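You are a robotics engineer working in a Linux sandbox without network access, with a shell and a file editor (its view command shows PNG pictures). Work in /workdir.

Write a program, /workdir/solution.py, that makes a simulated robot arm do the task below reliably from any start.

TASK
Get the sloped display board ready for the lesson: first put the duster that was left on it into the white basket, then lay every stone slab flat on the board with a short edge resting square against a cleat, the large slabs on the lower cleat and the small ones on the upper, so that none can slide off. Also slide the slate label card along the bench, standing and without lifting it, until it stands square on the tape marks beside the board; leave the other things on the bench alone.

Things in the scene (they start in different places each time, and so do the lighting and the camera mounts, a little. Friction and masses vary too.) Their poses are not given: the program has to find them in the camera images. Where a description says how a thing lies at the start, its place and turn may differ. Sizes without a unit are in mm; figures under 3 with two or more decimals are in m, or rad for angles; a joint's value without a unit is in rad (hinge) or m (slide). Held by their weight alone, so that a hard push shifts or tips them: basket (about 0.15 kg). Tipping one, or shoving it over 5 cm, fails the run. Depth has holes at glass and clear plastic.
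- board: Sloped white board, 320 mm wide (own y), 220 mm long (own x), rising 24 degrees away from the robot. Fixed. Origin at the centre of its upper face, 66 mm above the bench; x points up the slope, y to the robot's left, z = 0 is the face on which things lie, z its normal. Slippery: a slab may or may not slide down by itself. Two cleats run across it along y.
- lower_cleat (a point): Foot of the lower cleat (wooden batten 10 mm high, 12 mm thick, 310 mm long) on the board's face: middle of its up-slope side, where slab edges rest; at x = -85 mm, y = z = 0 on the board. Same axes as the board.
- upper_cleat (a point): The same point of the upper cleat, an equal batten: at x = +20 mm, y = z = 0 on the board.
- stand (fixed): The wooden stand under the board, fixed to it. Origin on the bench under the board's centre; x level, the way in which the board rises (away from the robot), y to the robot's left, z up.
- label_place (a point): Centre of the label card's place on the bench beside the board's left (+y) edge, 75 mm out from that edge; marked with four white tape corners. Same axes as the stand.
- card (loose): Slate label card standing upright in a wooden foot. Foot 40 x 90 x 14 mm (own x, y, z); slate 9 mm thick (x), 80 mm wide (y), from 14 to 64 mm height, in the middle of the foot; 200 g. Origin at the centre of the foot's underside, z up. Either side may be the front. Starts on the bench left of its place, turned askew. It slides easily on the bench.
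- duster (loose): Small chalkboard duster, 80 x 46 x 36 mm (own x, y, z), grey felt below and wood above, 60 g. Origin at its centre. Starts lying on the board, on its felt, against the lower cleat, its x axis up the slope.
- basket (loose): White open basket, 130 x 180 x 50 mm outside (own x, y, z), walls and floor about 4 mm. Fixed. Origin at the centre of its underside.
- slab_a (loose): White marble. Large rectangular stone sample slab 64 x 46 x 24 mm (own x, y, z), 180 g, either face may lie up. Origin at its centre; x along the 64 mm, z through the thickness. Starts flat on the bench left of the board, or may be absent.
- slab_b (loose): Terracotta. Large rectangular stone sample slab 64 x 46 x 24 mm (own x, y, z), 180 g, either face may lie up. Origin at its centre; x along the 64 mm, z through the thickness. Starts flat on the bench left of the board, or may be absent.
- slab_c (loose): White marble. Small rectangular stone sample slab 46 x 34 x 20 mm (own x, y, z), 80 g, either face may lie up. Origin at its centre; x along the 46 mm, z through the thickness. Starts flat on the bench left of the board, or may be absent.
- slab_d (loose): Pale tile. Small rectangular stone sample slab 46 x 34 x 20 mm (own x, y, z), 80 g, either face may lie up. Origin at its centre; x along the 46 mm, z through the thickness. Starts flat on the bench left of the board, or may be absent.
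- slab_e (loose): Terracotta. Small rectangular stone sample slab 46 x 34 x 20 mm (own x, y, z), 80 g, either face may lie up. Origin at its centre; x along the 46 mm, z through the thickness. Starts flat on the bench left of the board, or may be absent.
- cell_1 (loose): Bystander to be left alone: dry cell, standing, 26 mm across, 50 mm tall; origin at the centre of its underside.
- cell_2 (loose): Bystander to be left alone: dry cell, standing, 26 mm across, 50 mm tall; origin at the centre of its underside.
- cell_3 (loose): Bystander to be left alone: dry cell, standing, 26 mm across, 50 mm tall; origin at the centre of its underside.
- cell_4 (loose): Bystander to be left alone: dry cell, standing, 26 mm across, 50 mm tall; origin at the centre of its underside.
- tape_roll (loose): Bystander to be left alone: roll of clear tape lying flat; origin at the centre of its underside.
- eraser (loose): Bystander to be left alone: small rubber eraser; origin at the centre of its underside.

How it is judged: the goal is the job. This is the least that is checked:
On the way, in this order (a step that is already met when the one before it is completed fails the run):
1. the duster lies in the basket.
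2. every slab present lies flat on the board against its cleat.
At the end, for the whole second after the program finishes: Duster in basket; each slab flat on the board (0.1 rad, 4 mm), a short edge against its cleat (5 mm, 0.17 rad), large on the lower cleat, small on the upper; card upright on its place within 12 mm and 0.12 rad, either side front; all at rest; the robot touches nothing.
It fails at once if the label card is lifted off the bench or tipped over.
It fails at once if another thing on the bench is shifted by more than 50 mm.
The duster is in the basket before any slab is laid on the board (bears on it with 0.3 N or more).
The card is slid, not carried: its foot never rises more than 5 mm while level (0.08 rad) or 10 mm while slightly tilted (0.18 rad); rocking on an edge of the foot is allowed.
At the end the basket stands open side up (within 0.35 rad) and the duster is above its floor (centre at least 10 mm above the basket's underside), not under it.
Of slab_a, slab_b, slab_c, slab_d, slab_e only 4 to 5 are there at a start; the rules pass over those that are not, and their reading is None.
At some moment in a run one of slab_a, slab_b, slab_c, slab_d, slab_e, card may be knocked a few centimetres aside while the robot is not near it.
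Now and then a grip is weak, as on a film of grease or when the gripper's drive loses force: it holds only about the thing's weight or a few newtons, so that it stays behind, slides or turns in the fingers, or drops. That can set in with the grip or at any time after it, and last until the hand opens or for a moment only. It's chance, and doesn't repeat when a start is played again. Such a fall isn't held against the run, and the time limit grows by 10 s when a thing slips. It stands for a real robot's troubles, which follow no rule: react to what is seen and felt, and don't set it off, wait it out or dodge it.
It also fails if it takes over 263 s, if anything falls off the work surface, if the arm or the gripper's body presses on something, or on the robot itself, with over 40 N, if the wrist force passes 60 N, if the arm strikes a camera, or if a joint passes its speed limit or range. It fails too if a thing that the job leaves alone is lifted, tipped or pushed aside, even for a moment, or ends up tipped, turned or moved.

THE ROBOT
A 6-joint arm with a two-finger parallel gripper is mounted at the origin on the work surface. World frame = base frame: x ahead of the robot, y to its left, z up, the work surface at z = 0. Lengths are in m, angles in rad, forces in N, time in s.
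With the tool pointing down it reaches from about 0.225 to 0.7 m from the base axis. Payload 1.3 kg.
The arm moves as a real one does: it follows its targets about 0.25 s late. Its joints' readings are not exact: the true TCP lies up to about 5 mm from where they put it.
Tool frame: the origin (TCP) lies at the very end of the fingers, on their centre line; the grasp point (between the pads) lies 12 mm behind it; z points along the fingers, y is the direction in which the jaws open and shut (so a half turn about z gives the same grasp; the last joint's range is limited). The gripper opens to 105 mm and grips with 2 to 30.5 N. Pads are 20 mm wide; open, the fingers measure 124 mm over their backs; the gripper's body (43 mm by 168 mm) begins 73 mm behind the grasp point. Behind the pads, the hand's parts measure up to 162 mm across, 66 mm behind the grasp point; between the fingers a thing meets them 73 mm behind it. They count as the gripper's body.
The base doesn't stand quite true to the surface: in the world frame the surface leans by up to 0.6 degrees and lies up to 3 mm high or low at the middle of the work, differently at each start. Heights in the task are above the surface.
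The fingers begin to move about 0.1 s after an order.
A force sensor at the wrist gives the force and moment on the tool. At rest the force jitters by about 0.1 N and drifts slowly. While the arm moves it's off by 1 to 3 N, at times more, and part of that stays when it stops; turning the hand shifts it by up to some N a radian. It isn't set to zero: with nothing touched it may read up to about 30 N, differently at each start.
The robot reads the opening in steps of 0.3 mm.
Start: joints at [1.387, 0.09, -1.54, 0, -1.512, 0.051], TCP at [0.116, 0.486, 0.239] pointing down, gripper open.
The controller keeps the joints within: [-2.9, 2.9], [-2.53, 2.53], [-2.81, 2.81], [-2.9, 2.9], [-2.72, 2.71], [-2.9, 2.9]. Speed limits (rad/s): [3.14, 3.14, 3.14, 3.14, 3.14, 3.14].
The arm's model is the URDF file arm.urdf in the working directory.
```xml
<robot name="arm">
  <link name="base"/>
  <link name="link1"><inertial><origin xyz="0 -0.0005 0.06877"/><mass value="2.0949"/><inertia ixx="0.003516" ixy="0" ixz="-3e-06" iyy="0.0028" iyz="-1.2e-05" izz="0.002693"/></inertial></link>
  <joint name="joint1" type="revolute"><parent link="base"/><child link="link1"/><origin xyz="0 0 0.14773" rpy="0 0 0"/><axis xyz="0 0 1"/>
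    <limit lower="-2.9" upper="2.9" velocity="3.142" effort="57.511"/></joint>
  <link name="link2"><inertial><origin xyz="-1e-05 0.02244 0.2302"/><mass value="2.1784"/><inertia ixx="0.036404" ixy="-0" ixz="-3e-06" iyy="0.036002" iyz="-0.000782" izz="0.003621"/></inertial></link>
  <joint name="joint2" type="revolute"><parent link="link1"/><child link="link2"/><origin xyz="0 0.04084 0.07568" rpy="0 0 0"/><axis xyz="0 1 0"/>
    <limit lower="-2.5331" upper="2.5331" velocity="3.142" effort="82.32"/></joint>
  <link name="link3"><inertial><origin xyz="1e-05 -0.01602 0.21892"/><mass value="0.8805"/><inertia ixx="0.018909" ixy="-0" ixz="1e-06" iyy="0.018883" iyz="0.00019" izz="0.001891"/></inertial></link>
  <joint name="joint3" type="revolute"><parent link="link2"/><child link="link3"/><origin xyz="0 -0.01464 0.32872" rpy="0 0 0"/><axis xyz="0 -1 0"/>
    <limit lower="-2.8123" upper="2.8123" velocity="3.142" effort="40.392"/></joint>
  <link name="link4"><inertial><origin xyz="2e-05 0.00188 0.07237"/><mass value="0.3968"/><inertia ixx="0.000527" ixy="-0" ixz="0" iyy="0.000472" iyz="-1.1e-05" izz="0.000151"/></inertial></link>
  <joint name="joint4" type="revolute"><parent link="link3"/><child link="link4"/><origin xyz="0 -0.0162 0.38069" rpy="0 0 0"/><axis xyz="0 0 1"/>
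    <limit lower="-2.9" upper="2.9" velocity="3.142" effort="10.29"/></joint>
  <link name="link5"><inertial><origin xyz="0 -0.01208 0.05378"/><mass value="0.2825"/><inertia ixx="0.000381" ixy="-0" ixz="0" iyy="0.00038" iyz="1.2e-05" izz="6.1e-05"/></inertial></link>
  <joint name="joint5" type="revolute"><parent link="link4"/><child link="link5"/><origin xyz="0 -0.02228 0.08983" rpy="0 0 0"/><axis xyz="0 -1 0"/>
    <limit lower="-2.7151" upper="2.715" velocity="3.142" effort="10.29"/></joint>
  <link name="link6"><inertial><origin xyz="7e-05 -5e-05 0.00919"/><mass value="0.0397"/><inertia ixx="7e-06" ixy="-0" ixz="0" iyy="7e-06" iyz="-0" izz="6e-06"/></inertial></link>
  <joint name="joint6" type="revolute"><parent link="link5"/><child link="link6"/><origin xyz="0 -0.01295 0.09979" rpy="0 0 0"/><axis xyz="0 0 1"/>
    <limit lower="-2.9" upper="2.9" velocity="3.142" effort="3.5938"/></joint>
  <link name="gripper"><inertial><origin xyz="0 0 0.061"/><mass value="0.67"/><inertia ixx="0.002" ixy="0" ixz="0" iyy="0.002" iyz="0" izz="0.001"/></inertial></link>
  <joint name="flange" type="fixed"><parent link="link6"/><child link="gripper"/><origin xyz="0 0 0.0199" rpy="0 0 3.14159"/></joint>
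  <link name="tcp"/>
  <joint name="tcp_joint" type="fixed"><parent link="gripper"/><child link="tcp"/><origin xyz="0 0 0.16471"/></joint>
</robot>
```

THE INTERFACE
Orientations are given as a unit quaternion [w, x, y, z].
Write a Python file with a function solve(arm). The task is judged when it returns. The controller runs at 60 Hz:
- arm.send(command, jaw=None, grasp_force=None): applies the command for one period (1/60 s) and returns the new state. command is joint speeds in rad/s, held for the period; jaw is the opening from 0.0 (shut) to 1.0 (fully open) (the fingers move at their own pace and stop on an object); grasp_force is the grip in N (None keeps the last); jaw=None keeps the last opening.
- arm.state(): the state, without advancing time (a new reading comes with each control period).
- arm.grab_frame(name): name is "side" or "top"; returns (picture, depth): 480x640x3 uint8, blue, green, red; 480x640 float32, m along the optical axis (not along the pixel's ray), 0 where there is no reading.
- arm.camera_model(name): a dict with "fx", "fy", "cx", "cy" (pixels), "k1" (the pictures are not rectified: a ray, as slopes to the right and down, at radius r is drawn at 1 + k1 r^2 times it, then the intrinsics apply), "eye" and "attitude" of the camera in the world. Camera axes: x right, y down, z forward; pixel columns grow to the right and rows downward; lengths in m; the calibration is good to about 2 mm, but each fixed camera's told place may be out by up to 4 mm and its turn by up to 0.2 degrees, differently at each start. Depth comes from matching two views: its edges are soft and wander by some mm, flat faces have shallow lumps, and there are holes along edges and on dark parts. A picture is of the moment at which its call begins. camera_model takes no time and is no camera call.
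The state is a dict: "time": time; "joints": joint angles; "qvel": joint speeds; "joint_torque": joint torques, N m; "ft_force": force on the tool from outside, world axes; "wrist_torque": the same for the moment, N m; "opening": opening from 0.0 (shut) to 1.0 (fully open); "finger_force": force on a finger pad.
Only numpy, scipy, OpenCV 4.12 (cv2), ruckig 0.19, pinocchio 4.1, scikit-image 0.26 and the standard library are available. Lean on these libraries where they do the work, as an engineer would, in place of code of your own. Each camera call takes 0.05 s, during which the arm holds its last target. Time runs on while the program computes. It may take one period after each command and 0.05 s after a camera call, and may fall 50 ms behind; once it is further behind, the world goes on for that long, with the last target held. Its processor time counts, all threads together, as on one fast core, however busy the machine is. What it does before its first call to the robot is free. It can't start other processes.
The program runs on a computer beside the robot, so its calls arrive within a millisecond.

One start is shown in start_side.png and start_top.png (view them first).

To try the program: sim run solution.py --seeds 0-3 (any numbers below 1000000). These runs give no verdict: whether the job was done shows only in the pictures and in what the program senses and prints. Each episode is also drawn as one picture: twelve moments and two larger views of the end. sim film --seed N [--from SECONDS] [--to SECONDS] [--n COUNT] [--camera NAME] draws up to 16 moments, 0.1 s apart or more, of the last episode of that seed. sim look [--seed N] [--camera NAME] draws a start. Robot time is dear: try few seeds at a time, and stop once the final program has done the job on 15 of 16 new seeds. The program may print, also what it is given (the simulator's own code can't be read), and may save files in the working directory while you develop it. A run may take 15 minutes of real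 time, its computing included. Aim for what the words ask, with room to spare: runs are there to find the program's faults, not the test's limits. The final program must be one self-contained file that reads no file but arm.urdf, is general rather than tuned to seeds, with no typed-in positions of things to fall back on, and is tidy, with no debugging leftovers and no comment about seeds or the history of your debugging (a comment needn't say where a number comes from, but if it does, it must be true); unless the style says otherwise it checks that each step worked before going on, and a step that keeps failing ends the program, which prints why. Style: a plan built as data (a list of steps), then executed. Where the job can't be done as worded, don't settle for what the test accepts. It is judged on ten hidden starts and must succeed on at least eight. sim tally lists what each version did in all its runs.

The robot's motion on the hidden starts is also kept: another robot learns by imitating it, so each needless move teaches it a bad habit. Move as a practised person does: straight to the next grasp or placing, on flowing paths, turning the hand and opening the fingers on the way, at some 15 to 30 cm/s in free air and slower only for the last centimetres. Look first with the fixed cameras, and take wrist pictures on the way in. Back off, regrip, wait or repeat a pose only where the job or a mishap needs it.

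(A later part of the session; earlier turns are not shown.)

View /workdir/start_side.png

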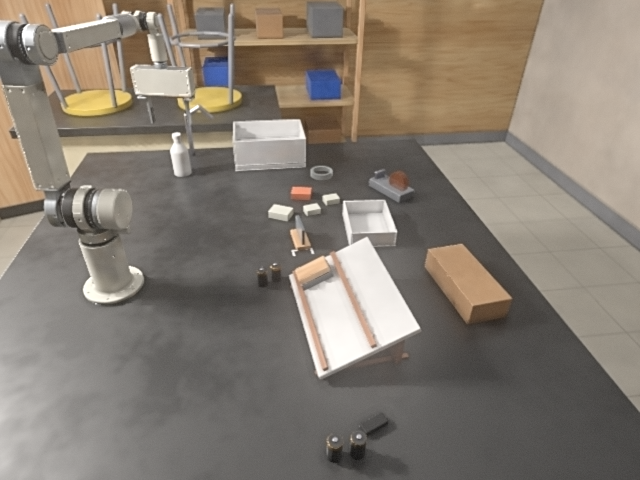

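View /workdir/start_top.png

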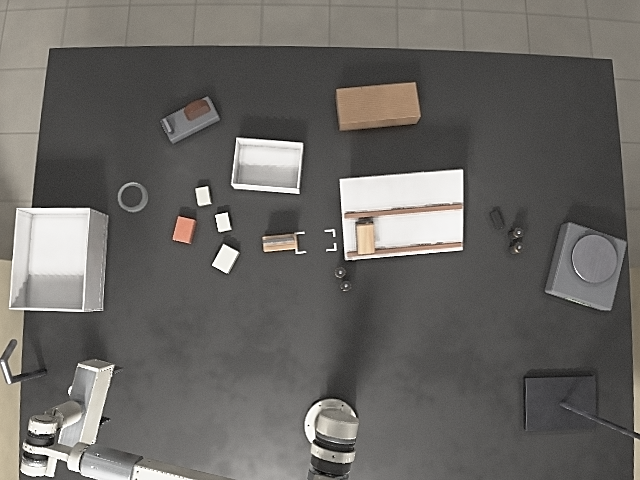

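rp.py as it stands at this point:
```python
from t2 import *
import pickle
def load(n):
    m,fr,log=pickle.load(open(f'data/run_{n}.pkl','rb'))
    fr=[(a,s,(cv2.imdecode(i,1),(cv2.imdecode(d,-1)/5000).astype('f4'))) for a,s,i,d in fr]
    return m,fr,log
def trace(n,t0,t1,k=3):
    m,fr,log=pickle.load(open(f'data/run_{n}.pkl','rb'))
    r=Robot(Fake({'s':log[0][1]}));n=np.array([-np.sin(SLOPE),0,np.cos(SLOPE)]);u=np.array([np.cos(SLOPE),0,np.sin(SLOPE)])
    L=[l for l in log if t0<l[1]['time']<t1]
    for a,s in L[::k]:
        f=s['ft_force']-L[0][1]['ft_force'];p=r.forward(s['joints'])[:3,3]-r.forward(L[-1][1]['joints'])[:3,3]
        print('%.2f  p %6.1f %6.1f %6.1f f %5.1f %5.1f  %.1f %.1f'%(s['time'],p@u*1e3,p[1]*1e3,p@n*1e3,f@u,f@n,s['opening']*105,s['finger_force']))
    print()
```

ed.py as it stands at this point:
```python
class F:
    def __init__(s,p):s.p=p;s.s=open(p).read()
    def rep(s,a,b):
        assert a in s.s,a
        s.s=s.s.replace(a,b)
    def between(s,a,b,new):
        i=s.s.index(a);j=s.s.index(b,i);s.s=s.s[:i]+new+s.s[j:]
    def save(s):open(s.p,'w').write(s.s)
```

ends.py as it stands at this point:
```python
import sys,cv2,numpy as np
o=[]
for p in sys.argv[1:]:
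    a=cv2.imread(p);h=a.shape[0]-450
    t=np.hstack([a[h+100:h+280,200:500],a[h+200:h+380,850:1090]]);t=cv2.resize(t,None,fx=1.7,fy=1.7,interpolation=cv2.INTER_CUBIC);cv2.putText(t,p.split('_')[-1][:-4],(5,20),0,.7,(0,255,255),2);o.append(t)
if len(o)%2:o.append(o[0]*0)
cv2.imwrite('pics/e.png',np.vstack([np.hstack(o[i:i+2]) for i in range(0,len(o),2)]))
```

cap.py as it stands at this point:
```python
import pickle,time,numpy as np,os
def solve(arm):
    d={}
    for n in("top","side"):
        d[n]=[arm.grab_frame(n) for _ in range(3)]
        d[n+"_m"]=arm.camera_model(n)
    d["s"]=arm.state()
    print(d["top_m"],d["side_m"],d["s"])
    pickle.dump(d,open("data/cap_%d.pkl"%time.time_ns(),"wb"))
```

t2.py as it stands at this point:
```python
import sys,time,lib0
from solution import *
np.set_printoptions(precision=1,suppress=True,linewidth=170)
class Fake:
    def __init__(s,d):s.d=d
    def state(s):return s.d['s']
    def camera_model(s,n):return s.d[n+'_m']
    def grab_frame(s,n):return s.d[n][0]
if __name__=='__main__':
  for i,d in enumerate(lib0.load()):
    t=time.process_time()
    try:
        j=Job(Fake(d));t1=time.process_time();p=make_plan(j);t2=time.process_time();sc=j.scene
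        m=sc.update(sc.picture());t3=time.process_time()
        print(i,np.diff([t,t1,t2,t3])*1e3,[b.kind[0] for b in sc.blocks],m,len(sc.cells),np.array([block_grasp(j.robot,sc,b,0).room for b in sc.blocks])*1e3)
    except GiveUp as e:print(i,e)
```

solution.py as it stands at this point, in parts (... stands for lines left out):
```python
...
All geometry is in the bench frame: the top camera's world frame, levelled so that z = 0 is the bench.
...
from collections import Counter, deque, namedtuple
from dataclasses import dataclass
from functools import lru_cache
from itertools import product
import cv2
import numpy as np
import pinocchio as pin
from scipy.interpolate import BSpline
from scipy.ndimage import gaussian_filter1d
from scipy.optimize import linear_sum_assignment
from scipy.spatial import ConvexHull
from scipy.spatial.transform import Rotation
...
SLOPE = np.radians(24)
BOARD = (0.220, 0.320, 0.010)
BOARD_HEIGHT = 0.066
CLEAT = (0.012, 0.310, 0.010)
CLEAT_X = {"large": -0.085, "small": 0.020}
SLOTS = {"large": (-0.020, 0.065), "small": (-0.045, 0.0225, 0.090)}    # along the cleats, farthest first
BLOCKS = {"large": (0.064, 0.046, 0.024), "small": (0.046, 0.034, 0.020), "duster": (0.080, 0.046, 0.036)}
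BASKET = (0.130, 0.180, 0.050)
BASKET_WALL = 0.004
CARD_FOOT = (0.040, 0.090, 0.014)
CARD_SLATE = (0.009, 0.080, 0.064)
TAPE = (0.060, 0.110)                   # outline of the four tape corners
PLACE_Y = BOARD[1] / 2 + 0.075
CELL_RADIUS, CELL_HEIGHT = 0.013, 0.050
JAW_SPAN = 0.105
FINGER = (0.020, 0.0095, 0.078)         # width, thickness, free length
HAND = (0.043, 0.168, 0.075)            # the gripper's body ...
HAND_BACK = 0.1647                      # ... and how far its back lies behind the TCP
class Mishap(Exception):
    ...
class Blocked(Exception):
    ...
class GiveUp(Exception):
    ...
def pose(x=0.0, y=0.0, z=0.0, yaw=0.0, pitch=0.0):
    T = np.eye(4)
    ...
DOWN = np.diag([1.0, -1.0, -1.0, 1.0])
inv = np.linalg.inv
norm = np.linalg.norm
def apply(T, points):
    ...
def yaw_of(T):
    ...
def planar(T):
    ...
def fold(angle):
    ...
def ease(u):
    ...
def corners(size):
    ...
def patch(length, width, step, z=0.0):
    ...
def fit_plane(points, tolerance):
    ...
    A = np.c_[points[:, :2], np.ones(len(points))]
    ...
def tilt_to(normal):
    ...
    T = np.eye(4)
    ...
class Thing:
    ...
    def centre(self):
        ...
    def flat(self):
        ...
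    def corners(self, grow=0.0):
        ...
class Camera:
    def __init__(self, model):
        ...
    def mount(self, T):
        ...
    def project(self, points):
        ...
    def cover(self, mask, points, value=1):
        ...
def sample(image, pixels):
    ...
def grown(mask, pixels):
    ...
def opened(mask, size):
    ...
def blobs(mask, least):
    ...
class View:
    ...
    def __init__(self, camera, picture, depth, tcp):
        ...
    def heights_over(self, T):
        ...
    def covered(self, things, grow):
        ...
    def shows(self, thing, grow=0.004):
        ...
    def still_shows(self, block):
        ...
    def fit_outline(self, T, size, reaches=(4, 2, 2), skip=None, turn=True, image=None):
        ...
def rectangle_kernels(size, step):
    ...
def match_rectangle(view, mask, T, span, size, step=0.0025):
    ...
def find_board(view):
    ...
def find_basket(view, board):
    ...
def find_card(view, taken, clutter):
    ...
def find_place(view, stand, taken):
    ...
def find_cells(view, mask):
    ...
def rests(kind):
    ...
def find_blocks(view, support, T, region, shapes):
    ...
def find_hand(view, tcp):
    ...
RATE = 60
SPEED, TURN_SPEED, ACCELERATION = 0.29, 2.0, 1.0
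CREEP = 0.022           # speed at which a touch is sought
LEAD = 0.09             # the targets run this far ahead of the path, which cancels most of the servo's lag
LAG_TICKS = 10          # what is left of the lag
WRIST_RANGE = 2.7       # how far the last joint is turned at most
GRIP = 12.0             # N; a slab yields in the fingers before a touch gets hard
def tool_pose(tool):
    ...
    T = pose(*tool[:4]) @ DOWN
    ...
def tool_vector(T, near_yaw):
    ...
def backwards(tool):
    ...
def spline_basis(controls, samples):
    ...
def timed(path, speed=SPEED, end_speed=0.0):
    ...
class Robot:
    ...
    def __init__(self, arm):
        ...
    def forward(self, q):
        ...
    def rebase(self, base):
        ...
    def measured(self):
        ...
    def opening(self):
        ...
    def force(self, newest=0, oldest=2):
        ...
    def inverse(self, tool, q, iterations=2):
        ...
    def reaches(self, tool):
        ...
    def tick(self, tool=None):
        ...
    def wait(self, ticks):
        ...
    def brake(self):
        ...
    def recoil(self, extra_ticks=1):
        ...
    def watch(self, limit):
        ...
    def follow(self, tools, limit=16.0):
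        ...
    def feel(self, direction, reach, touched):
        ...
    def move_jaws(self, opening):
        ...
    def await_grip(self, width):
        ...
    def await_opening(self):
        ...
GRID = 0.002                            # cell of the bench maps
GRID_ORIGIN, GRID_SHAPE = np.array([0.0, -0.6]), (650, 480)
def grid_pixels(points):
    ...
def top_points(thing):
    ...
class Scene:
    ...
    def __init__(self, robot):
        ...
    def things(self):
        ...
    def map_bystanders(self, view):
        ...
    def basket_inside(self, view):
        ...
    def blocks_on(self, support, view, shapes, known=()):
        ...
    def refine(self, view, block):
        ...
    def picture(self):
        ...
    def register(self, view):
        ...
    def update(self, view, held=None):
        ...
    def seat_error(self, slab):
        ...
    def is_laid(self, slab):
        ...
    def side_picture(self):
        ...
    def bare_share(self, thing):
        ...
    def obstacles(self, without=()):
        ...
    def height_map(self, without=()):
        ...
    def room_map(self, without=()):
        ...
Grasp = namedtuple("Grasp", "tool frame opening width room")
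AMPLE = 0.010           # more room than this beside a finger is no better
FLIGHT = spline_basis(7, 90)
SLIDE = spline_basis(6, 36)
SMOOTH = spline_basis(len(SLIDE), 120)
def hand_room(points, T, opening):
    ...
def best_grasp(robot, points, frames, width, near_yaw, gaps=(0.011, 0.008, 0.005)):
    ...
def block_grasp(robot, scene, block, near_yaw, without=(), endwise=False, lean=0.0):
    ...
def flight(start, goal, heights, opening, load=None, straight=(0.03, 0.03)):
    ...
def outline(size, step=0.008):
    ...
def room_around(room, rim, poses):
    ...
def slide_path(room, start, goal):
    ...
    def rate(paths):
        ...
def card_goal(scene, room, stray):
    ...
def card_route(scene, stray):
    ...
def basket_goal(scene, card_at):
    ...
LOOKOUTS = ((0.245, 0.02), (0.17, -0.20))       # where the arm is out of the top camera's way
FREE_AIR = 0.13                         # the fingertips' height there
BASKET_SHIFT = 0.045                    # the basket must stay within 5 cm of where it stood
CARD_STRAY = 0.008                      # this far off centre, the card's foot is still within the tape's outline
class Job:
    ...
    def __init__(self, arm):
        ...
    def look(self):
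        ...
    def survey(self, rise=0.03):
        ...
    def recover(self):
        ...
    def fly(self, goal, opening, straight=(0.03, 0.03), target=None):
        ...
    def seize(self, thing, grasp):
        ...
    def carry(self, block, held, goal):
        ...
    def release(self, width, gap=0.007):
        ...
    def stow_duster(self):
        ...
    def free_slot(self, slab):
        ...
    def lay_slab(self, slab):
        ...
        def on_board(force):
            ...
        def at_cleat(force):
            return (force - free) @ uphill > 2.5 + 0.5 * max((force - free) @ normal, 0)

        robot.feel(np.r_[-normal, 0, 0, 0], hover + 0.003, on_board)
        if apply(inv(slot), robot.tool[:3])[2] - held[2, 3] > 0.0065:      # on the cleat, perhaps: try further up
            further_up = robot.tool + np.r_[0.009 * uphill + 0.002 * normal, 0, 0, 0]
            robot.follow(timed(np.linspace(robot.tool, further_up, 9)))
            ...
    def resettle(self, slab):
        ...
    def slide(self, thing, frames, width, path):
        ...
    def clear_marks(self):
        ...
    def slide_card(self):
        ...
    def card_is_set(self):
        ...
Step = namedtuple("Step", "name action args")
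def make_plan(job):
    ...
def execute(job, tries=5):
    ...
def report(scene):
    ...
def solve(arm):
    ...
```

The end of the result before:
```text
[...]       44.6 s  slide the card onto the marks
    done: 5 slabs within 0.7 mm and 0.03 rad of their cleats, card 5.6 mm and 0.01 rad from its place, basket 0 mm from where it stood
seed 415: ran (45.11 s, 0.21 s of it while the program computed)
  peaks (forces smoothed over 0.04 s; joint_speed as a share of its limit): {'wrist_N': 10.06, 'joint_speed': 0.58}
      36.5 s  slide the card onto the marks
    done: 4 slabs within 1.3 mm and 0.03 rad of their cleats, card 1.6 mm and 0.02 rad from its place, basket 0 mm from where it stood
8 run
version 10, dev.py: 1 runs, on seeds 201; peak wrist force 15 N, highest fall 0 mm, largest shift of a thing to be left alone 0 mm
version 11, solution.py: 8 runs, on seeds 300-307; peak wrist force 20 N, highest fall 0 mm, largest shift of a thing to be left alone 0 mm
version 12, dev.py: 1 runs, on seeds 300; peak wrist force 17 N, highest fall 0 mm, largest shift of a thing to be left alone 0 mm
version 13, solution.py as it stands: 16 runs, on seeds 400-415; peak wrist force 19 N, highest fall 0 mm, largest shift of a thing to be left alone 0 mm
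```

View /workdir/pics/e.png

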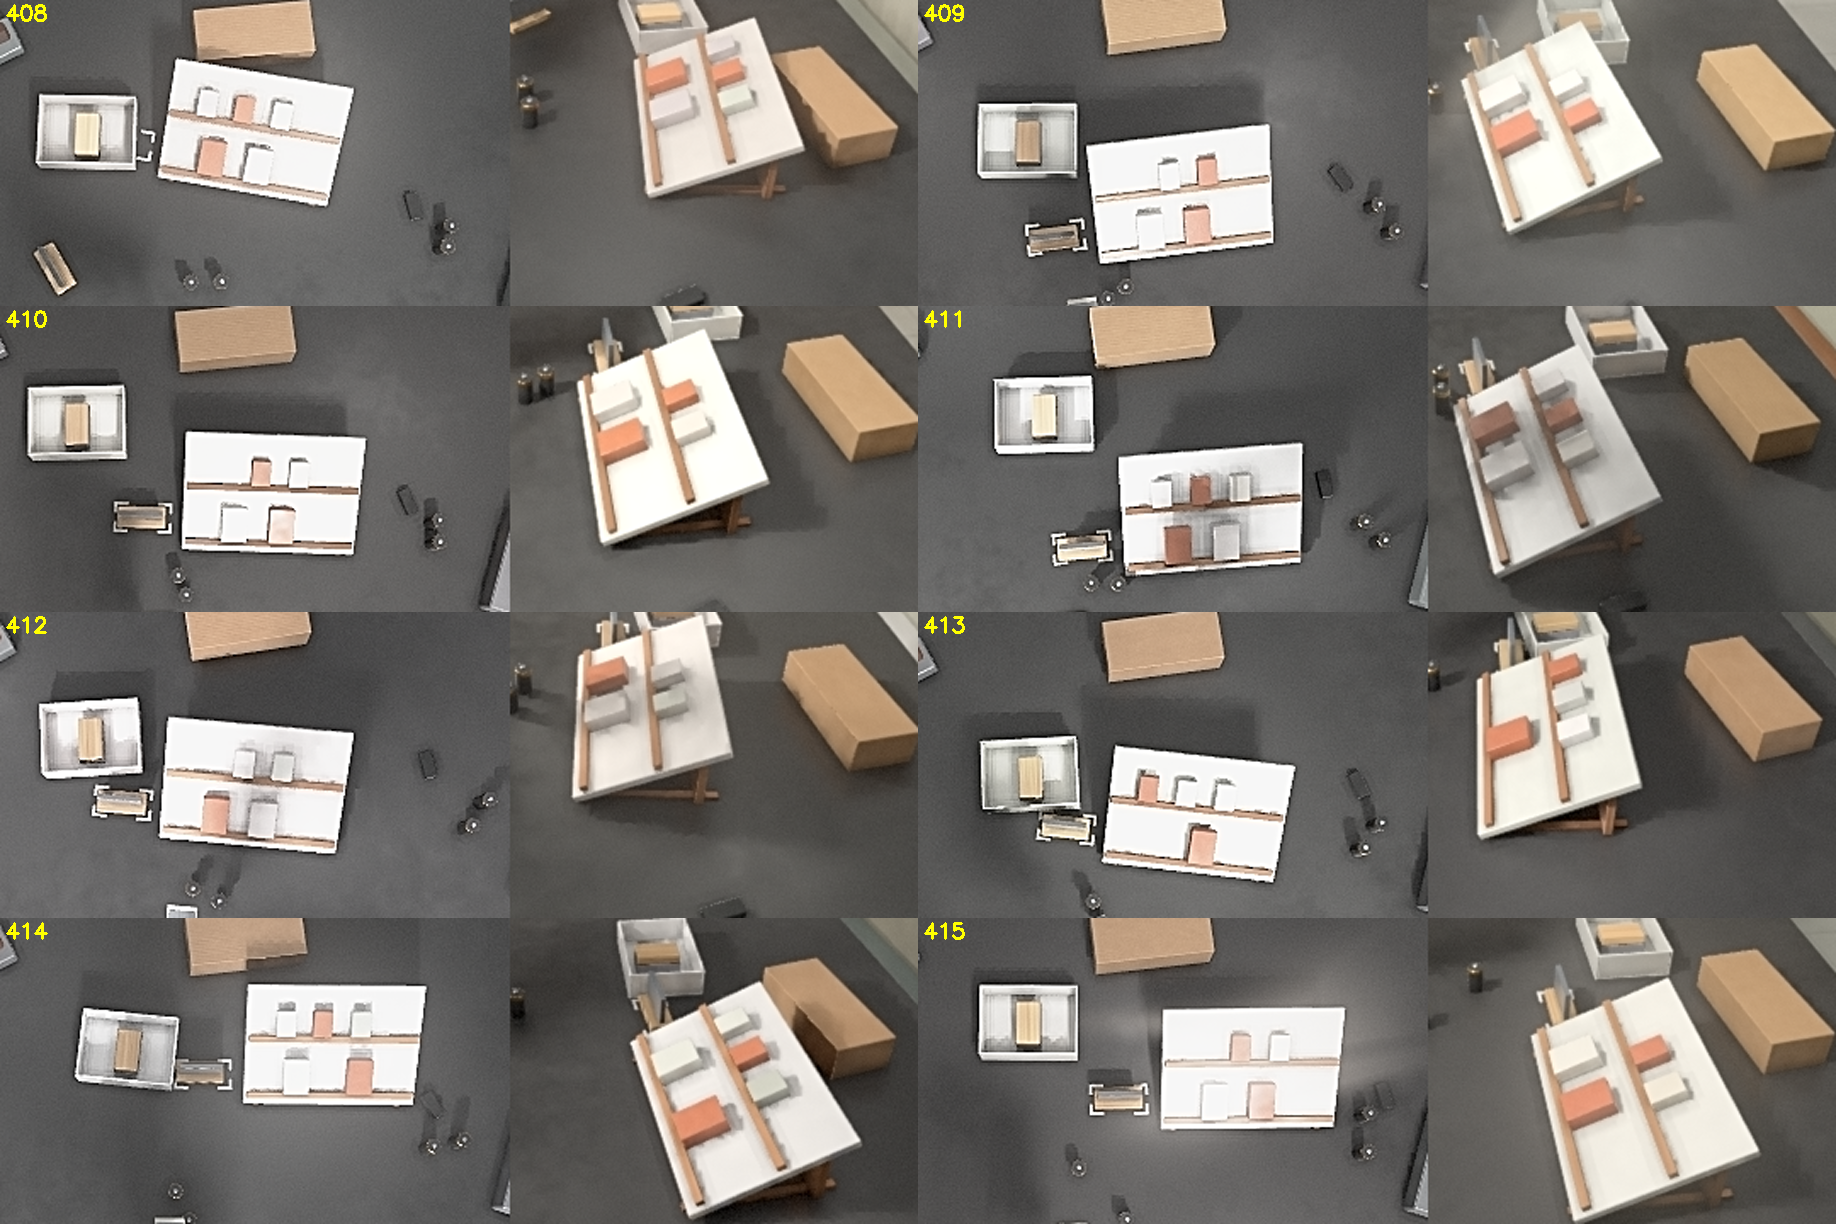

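```bash
cd /workdir; cat solution.py dbg_tail.py > dev.py; rm data/run_*; sim run dev.py --seeds 403,408,413 | grep -E "^seed.*ran|mishap|data/|done|stopped"
```

```text
seed 403: ran (58.51 s, 0.99 s of it while the program computed)
       8.3 s  mishap: it has been moved since the last look
    done: 5 slabs within 0.7 mm and 0.01 rad of their cleats, card 1.8 mm and 0.01 rad from its place, basket 28 mm from where it stood
    data/run_3464946.pkl
seed 408: ran (47.92 s, 0.83 s of it while the program computed)
      34.5 s  mishap: it has been moved since the last look
    stopped: duster and slabs are in place, but the card is not: the card's way is blocked, and no shift of the basket safely under 5 cm frees it
    data/run_3458335.pkl
seed 413: ran (44.28 s, 0.84 s of it while the program computed)
    done: 4 slabs within 1.0 mm and 0.03 rad of their cleats, card 0.7 mm and 0.01 rad from its place, basket 10 mm from where it stood
    data/run_3381944.pkl
```

```bash
cd /workdir; python3 - <<'E'
from rp import *
o=[]
for n,t in((3464946,8.3),(3458335,34.5)):
    m,fr,log=load(n);tops=[f for f in fr if f[0]=='top'];a=[f for f in tops if f[1]['time']<t][-1];b=[f for f in tops if f[1]['time']>t][0]
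    print(a[1]['time'],b[1]['time']);o.append(np.hstack([f[2][0][110:340,130:480] for f in(tops[0],a,b)]))
cv2.imwrite('pics/a.png',cv2.resize(np.vstack(o),None,fx=1.5,fy=1.5))
trace(3381944,17.6,19,3)
E
```

View /workdir/pics/a.png

```text
6.9583 10.6917
32.3333 37.1667
17.62  p   23.7   78.7   31.0 f   0.0   0.0  33.9 11.9
17.67  p   21.2   65.5   30.9 f   0.5   0.4  33.9 11.9
17.72  p   18.7   52.6   30.6 f   2.2   1.4  33.9 11.9
17.77  p   16.4   40.6   29.8 f   1.5   0.8  33.9 11.9
17.82  p   14.3   30.0   28.7 f  -1.1   0.6  33.9 11.9
17.87  p   12.7   21.1   27.4 f  -0.5   0.3  33.9 11.9
17.92  p   12.4   13.8   26.6 f   0.8  -0.1  33.9 11.9
17.97  p   12.5    8.5   24.6 f   0.5   1.9  33.9 11.9
18.02  p   12.3    5.0   21.5 f   0.2   1.7  33.9 11.9
18.07  p   11.8    3.1   17.6 f  -0.3   0.9  33.9 11.9
18.12  p   10.9    2.0   13.6 f  -0.7   0.0  33.9 11.9
18.17  p   10.0    1.5    9.8 f   0.1   1.2  33.9 11.9
18.22  p    9.1    1.1    6.7 f   0.3   1.4  33.9 11.9
18.27  p    8.4    0.8    4.4 f  -0.4   1.1  33.9 11.9
18.32  p    8.0    0.5    2.7 f   0.0   1.3  33.9 11.9
18.37  p    7.6    0.2    1.2 f   0.4   1.2  33.9 11.9
18.42  p    7.2   -0.0   -0.1 f  -1.7   9.9  33.9 12.0
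18.47  p    8.2   -0.4   -0.0 f  -1.7  10.3  33.9 12.0
18.52  p    9.3   -0.8    0.0 f  -0.4   9.5  33.9 12.0
18.57  p    9.4   -0.8    0.0 f  -0.7   8.2  33.9 12.0
18.62  p    9.4   -0.8    0.0 f  -0.2   6.1  33.9 12.0
18.67  p    9.0   -0.9    0.1 f   0.8   4.0  33.9 11.9
18.72  p    7.9   -0.9    0.1 f   0.9   4.1  33.9 11.9
18.77  p    6.5   -0.8    0.0 f   1.2   3.8  33.9 11.9
18.82  p    4.9   -0.6    0.0 f   0.8   3.6  33.9 11.9
18.87  p    3.3   -0.4    0.0 f   0.6   3.5  33.9 11.9
18.92  p    1.8   -0.2    0.0 f   1.1   2.6  33.9 11.9
18.97  p    0.4   -0.1    0.0 f   0.4   2.6  33.9 11.9
```

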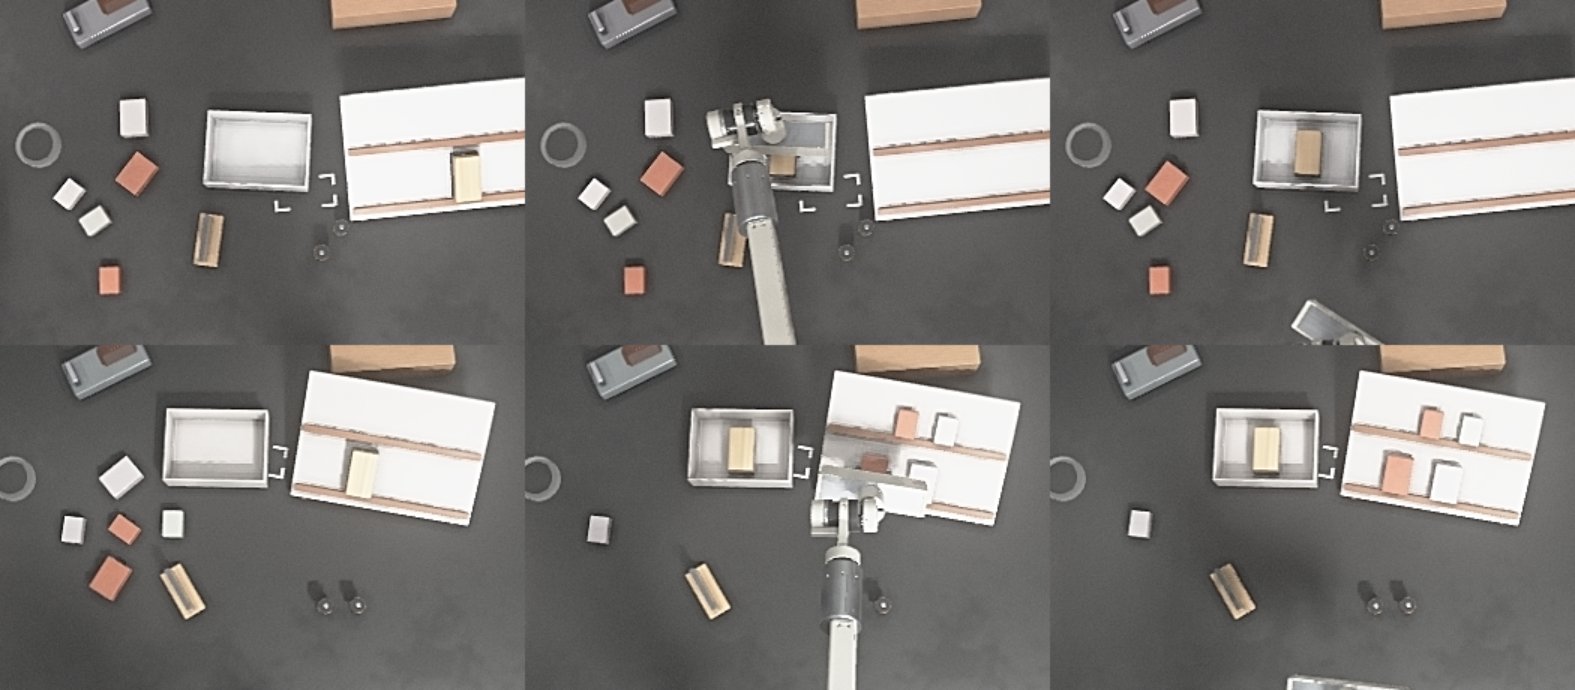

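```bash
cd /workdir; python3 - <<'E'
from ed import F
f=F('solution.py')
f.rep("robot.follow(timed(np.linspace(robot.tool, further_up, 9)))","robot.follow(timed(np.linspace(robot.tool, further_up, 9)), limit=30.0)");f.save()
E
sim run solution.py --seeds 500-507 | grep -v -E " s  (lay|put|make|look)|drawn|printed"; python3 ends.py $(ls -t pics/film_* | head -8 | sort); sim tally | tail -2; sed -n 1,50p solution.py; grep -n "open(" solution.py
```

View /workdir/pics/e.png

```text
seed 500: ran (39.32 s, 0.18 s of it while the program computed)
  peaks (forces smoothed over 0.04 s; joint_speed as a share of its limit): {'wrist_N': 10.06, 'joint_speed': 0.5}
      32.0 s  slide the card onto the marks
    done: 4 slabs within 0.9 mm and 0.02 rad of their cleats, card 1.2 mm and 0.01 rad from its place, basket 0 mm from where it stood
seed 501: ran (40.13 s, 0.2 s of it while the program computed)
  peaks (forces smoothed over 0.04 s; joint_speed as a share of its limit): {'wrist_N': 12.54, 'joint_speed': 0.38}
      32.0 s  slide the card onto the marks
    done: 4 slabs within 1.7 mm and 0.02 rad of their cleats, card 3.7 mm and 0.01 rad from its place, basket 0 mm from where it stood
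seed 502: ran (46.83 s, 0.26 s of it while the program computed)
  peaks (forces smoothed over 0.04 s; joint_speed as a share of its limit): {'wrist_N': 13.99, 'joint_speed': 0.4}
       5.0 s  mishap: it slipped out of the fingers
      38.7 s  slide the card onto the marks
    done: 4 slabs within 0.4 mm and 0.02 rad of their cleats, card 1.5 mm and 0.01 rad from its place, basket 0 mm from where it stood
seed 503: ran (42.98 s, 0.18 s of it while the program computed)
  peaks (forces smoothed over 0.04 s; joint_speed as a share of its limit): {'wrist_N': 13.66, 'joint_speed': 0.55}
      35.7 s  slide the card onto the marks
    done: 4 slabs within 1.6 mm and 0.01 rad of their cleats, card 2.1 mm and 0.01 rad from its place, basket 0 mm from where it stood
seed 504: ran (55.57 s, 0.2 s of it while the program computed)
  peaks (forces smoothed over 0.04 s; joint_speed as a share of its limit): {'wrist_N': 13.58, 'joint_speed': 0.56}
      47.0 s  slide the card onto the marks
    done: 5 slabs within 1.4 mm and 0.03 rad of their cleats, card 0.6 mm and 0.01 rad from its place, basket 0 mm from where it stood
seed 505: ran (54.68 s, 0.33 s of it while the program computed)
  peaks (forces smoothed over 0.04 s; joint_speed as a share of its limit): {'wrist_N': 9.19, 'joint_speed': 0.47}
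       5.0 s  mishap: it slipped out of the fingers
      15.4 s  mishap: it slipped out of the fingers
      47.8 s  slide the card onto the marks
    done: 4 slabs within 1.3 mm and 0.03 rad of their cleats, card 2.1 mm and 0.01 rad from its place, basket 0 mm from where it stood
seed 506: ran (52.68 s, 0.22 s of it while the program computed)
  peaks (forces smoothed over 0.04 s; joint_speed as a share of its limit): {'wrist_N': 9.51, 'joint_speed': 0.45}
      44.0 s  slide the card onto the marks
    done: 5 slabs within 1.2 mm and 0.03 rad of their cleats, card 3.5 mm and 0.00 rad from its place, basket 0 mm from where it stood
seed 507: ran (49.49 s, 0.34 s of it while the program computed)
  peaks (forces smoothed over 0.04 s; joint_speed as a share of its limit): {'wrist_N': 20.99, 'joint_speed': 0.53}
      10.1 s  mishap: it slipped out of the fingers
      13.6 s  mishap: it has been moved since the last look
      41.2 s  slide the card onto the marks
    done: 4 slabs within 1.0 mm and 0.03 rad of their cleats, card 4.4 mm and 0.00 rad from its place, basket 0 mm from where it stood
8 run
version 14, dev.py: 3 runs, on seeds 403,408,413; peak wrist force 15 N, highest fall 0 mm, largest shift of a thing to be left alone 0 mm
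version 15, solution.py as it stands: 8 runs, on seeds 500-507; peak wrist force 21 N, highest fall 1 mm, largest shift of a thing to be left alone 32 mm
"""Get the sloped display board ready: duster into the basket, slabs against the cleats, card on its marks.

All geometry is in the bench frame: the top camera's world frame, levelled so that z = 0 is the bench.
Poses are 4x4 matrices. make_plan() turns what is seen into a list of steps and solve() executes it.
"""
from collections import Counter, deque, namedtuple
from dataclasses import dataclass
from functools import lru_cache
from itertools import product

import cv2
import numpy as np
import pinocchio as pin
from scipy.interpolate import BSpline
from scipy.ndimage import gaussian_filter1d
from scipy.optimize import linear_sum_assignment
from scipy.spatial import ConvexHull
from scipy.spatial.transform import Rotation

cv2.setNumThreads(1)

# ---------------------------------------------------------------- sizes of things (m, rad)

SLOPE = np.radians(24)
BOARD = (0.220, 0.320, 0.010)
BOARD_HEIGHT = 0.066
CLEAT = (0.012, 0.310, 0.010)
CLEAT_X = {"large": -0.085, "small": 0.020}
SLOTS = {"large": (-0.020, 0.065), "small": (-0.045, 0.0225, 0.090)}    # along the cleats, farthest first
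BLOCKS = {"large": (0.064, 0.046, 0.024), "small": (0.046, 0.034, 0.020), "duster": (0.080, 0.046, 0.036)}
BASKET = (0.130, 0.180, 0.050)
BASKET_WALL = 0.004
CARD_FOOT = (0.040, 0.090, 0.014)
CARD_SLATE = (0.009, 0.080, 0.064)
TAPE = (0.060, 0.110)                   # outline of the four tape corners
PLACE_Y = BOARD[1] / 2 + 0.075
CELL_RADIUS, CELL_HEIGHT = 0.013, 0.050

JAW_SPAN = 0.105
FINGER = (0.020, 0.0095, 0.078)         # width, thickness, free length
HAND = (0.043, 0.168, 0.075)            # the gripper's body ...
HAND_BACK = 0.1647                      # ... and how far its back lies behind the TCP


class Mishap(Exception):
    """A step went wrong in a way that another look and another try may mend."""


class Blocked(Exception):
    """The card cannot get to its marks without disturbing more than is allowed."""
```

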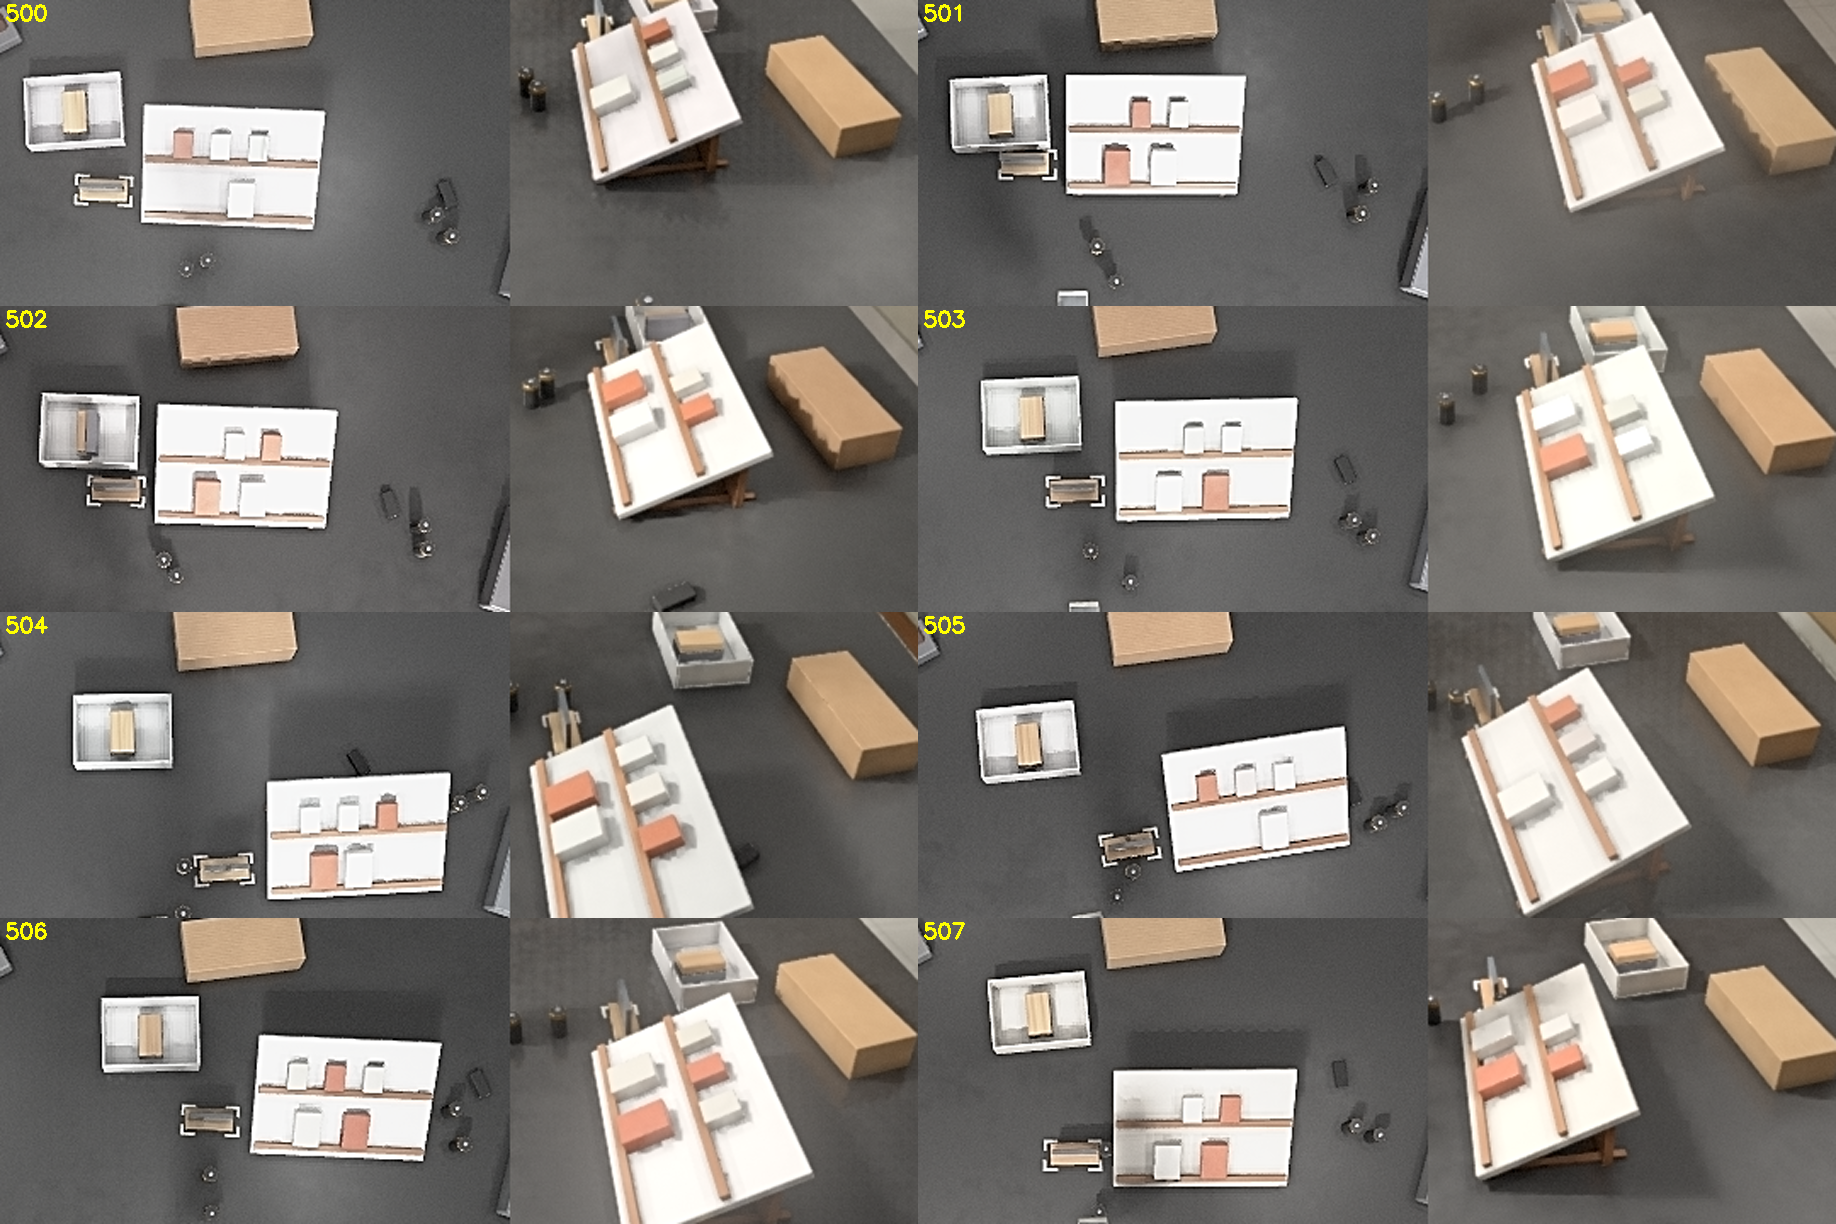

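```bash
cd /workdir; mkdir -p data2; mv data/cap_* data2/; sim run cap.py --seeds 504,507 | tail -1; cat > t10.py <<'E'
from t2 import *
o=[]
for d in lib0.load():
    j=Job(Fake(d));sc=j.scene;v=sc.picture();print([np.round(apply(inv(sc.place),c)[:2]*1e3) for c in sc.cells])
    c=np.round(sc.top.project(sc.place[:3,3])).astype(int);R=np.s_[c[1]-45:c[1]+55,c[0]-60:c[0]+40]
    m=np.zeros((480,640,3),'u1');p=np.round(sc.top.project(sc.bystanders)).astype(int).clip(0,[639,479]);m[p[:,1],p[:,0],1]=255;m[v.holes,2]=255;m[v.light,0]=255
    o.append(np.hstack([cv2.resize(x,None,fx=5,fy=5,interpolation=0) for x in(d['top'][0][0][R],cv2.applyColorMap(np.clip(v.z[R]*4000,0,255).astype('u1'),20),m[R])]))
cv2.imwrite('pics/a.png',np.vstack(o))
E
python3 t10.py; sim film --seed 507 --from 41 --to 47 --n 12 --camera top
```

View /workdir/pics/a.png

```text
2 run
[array([ 115., -478.]), array([  98., -435.]), array([ 7., 75.]), array([-76.,  82.])]
[array([  46., -518.]), array([  30., -560.]), array([  4., -31.]), array([-106.,  -48.])]
picture: /workdir/pics/part_1_507.png
```

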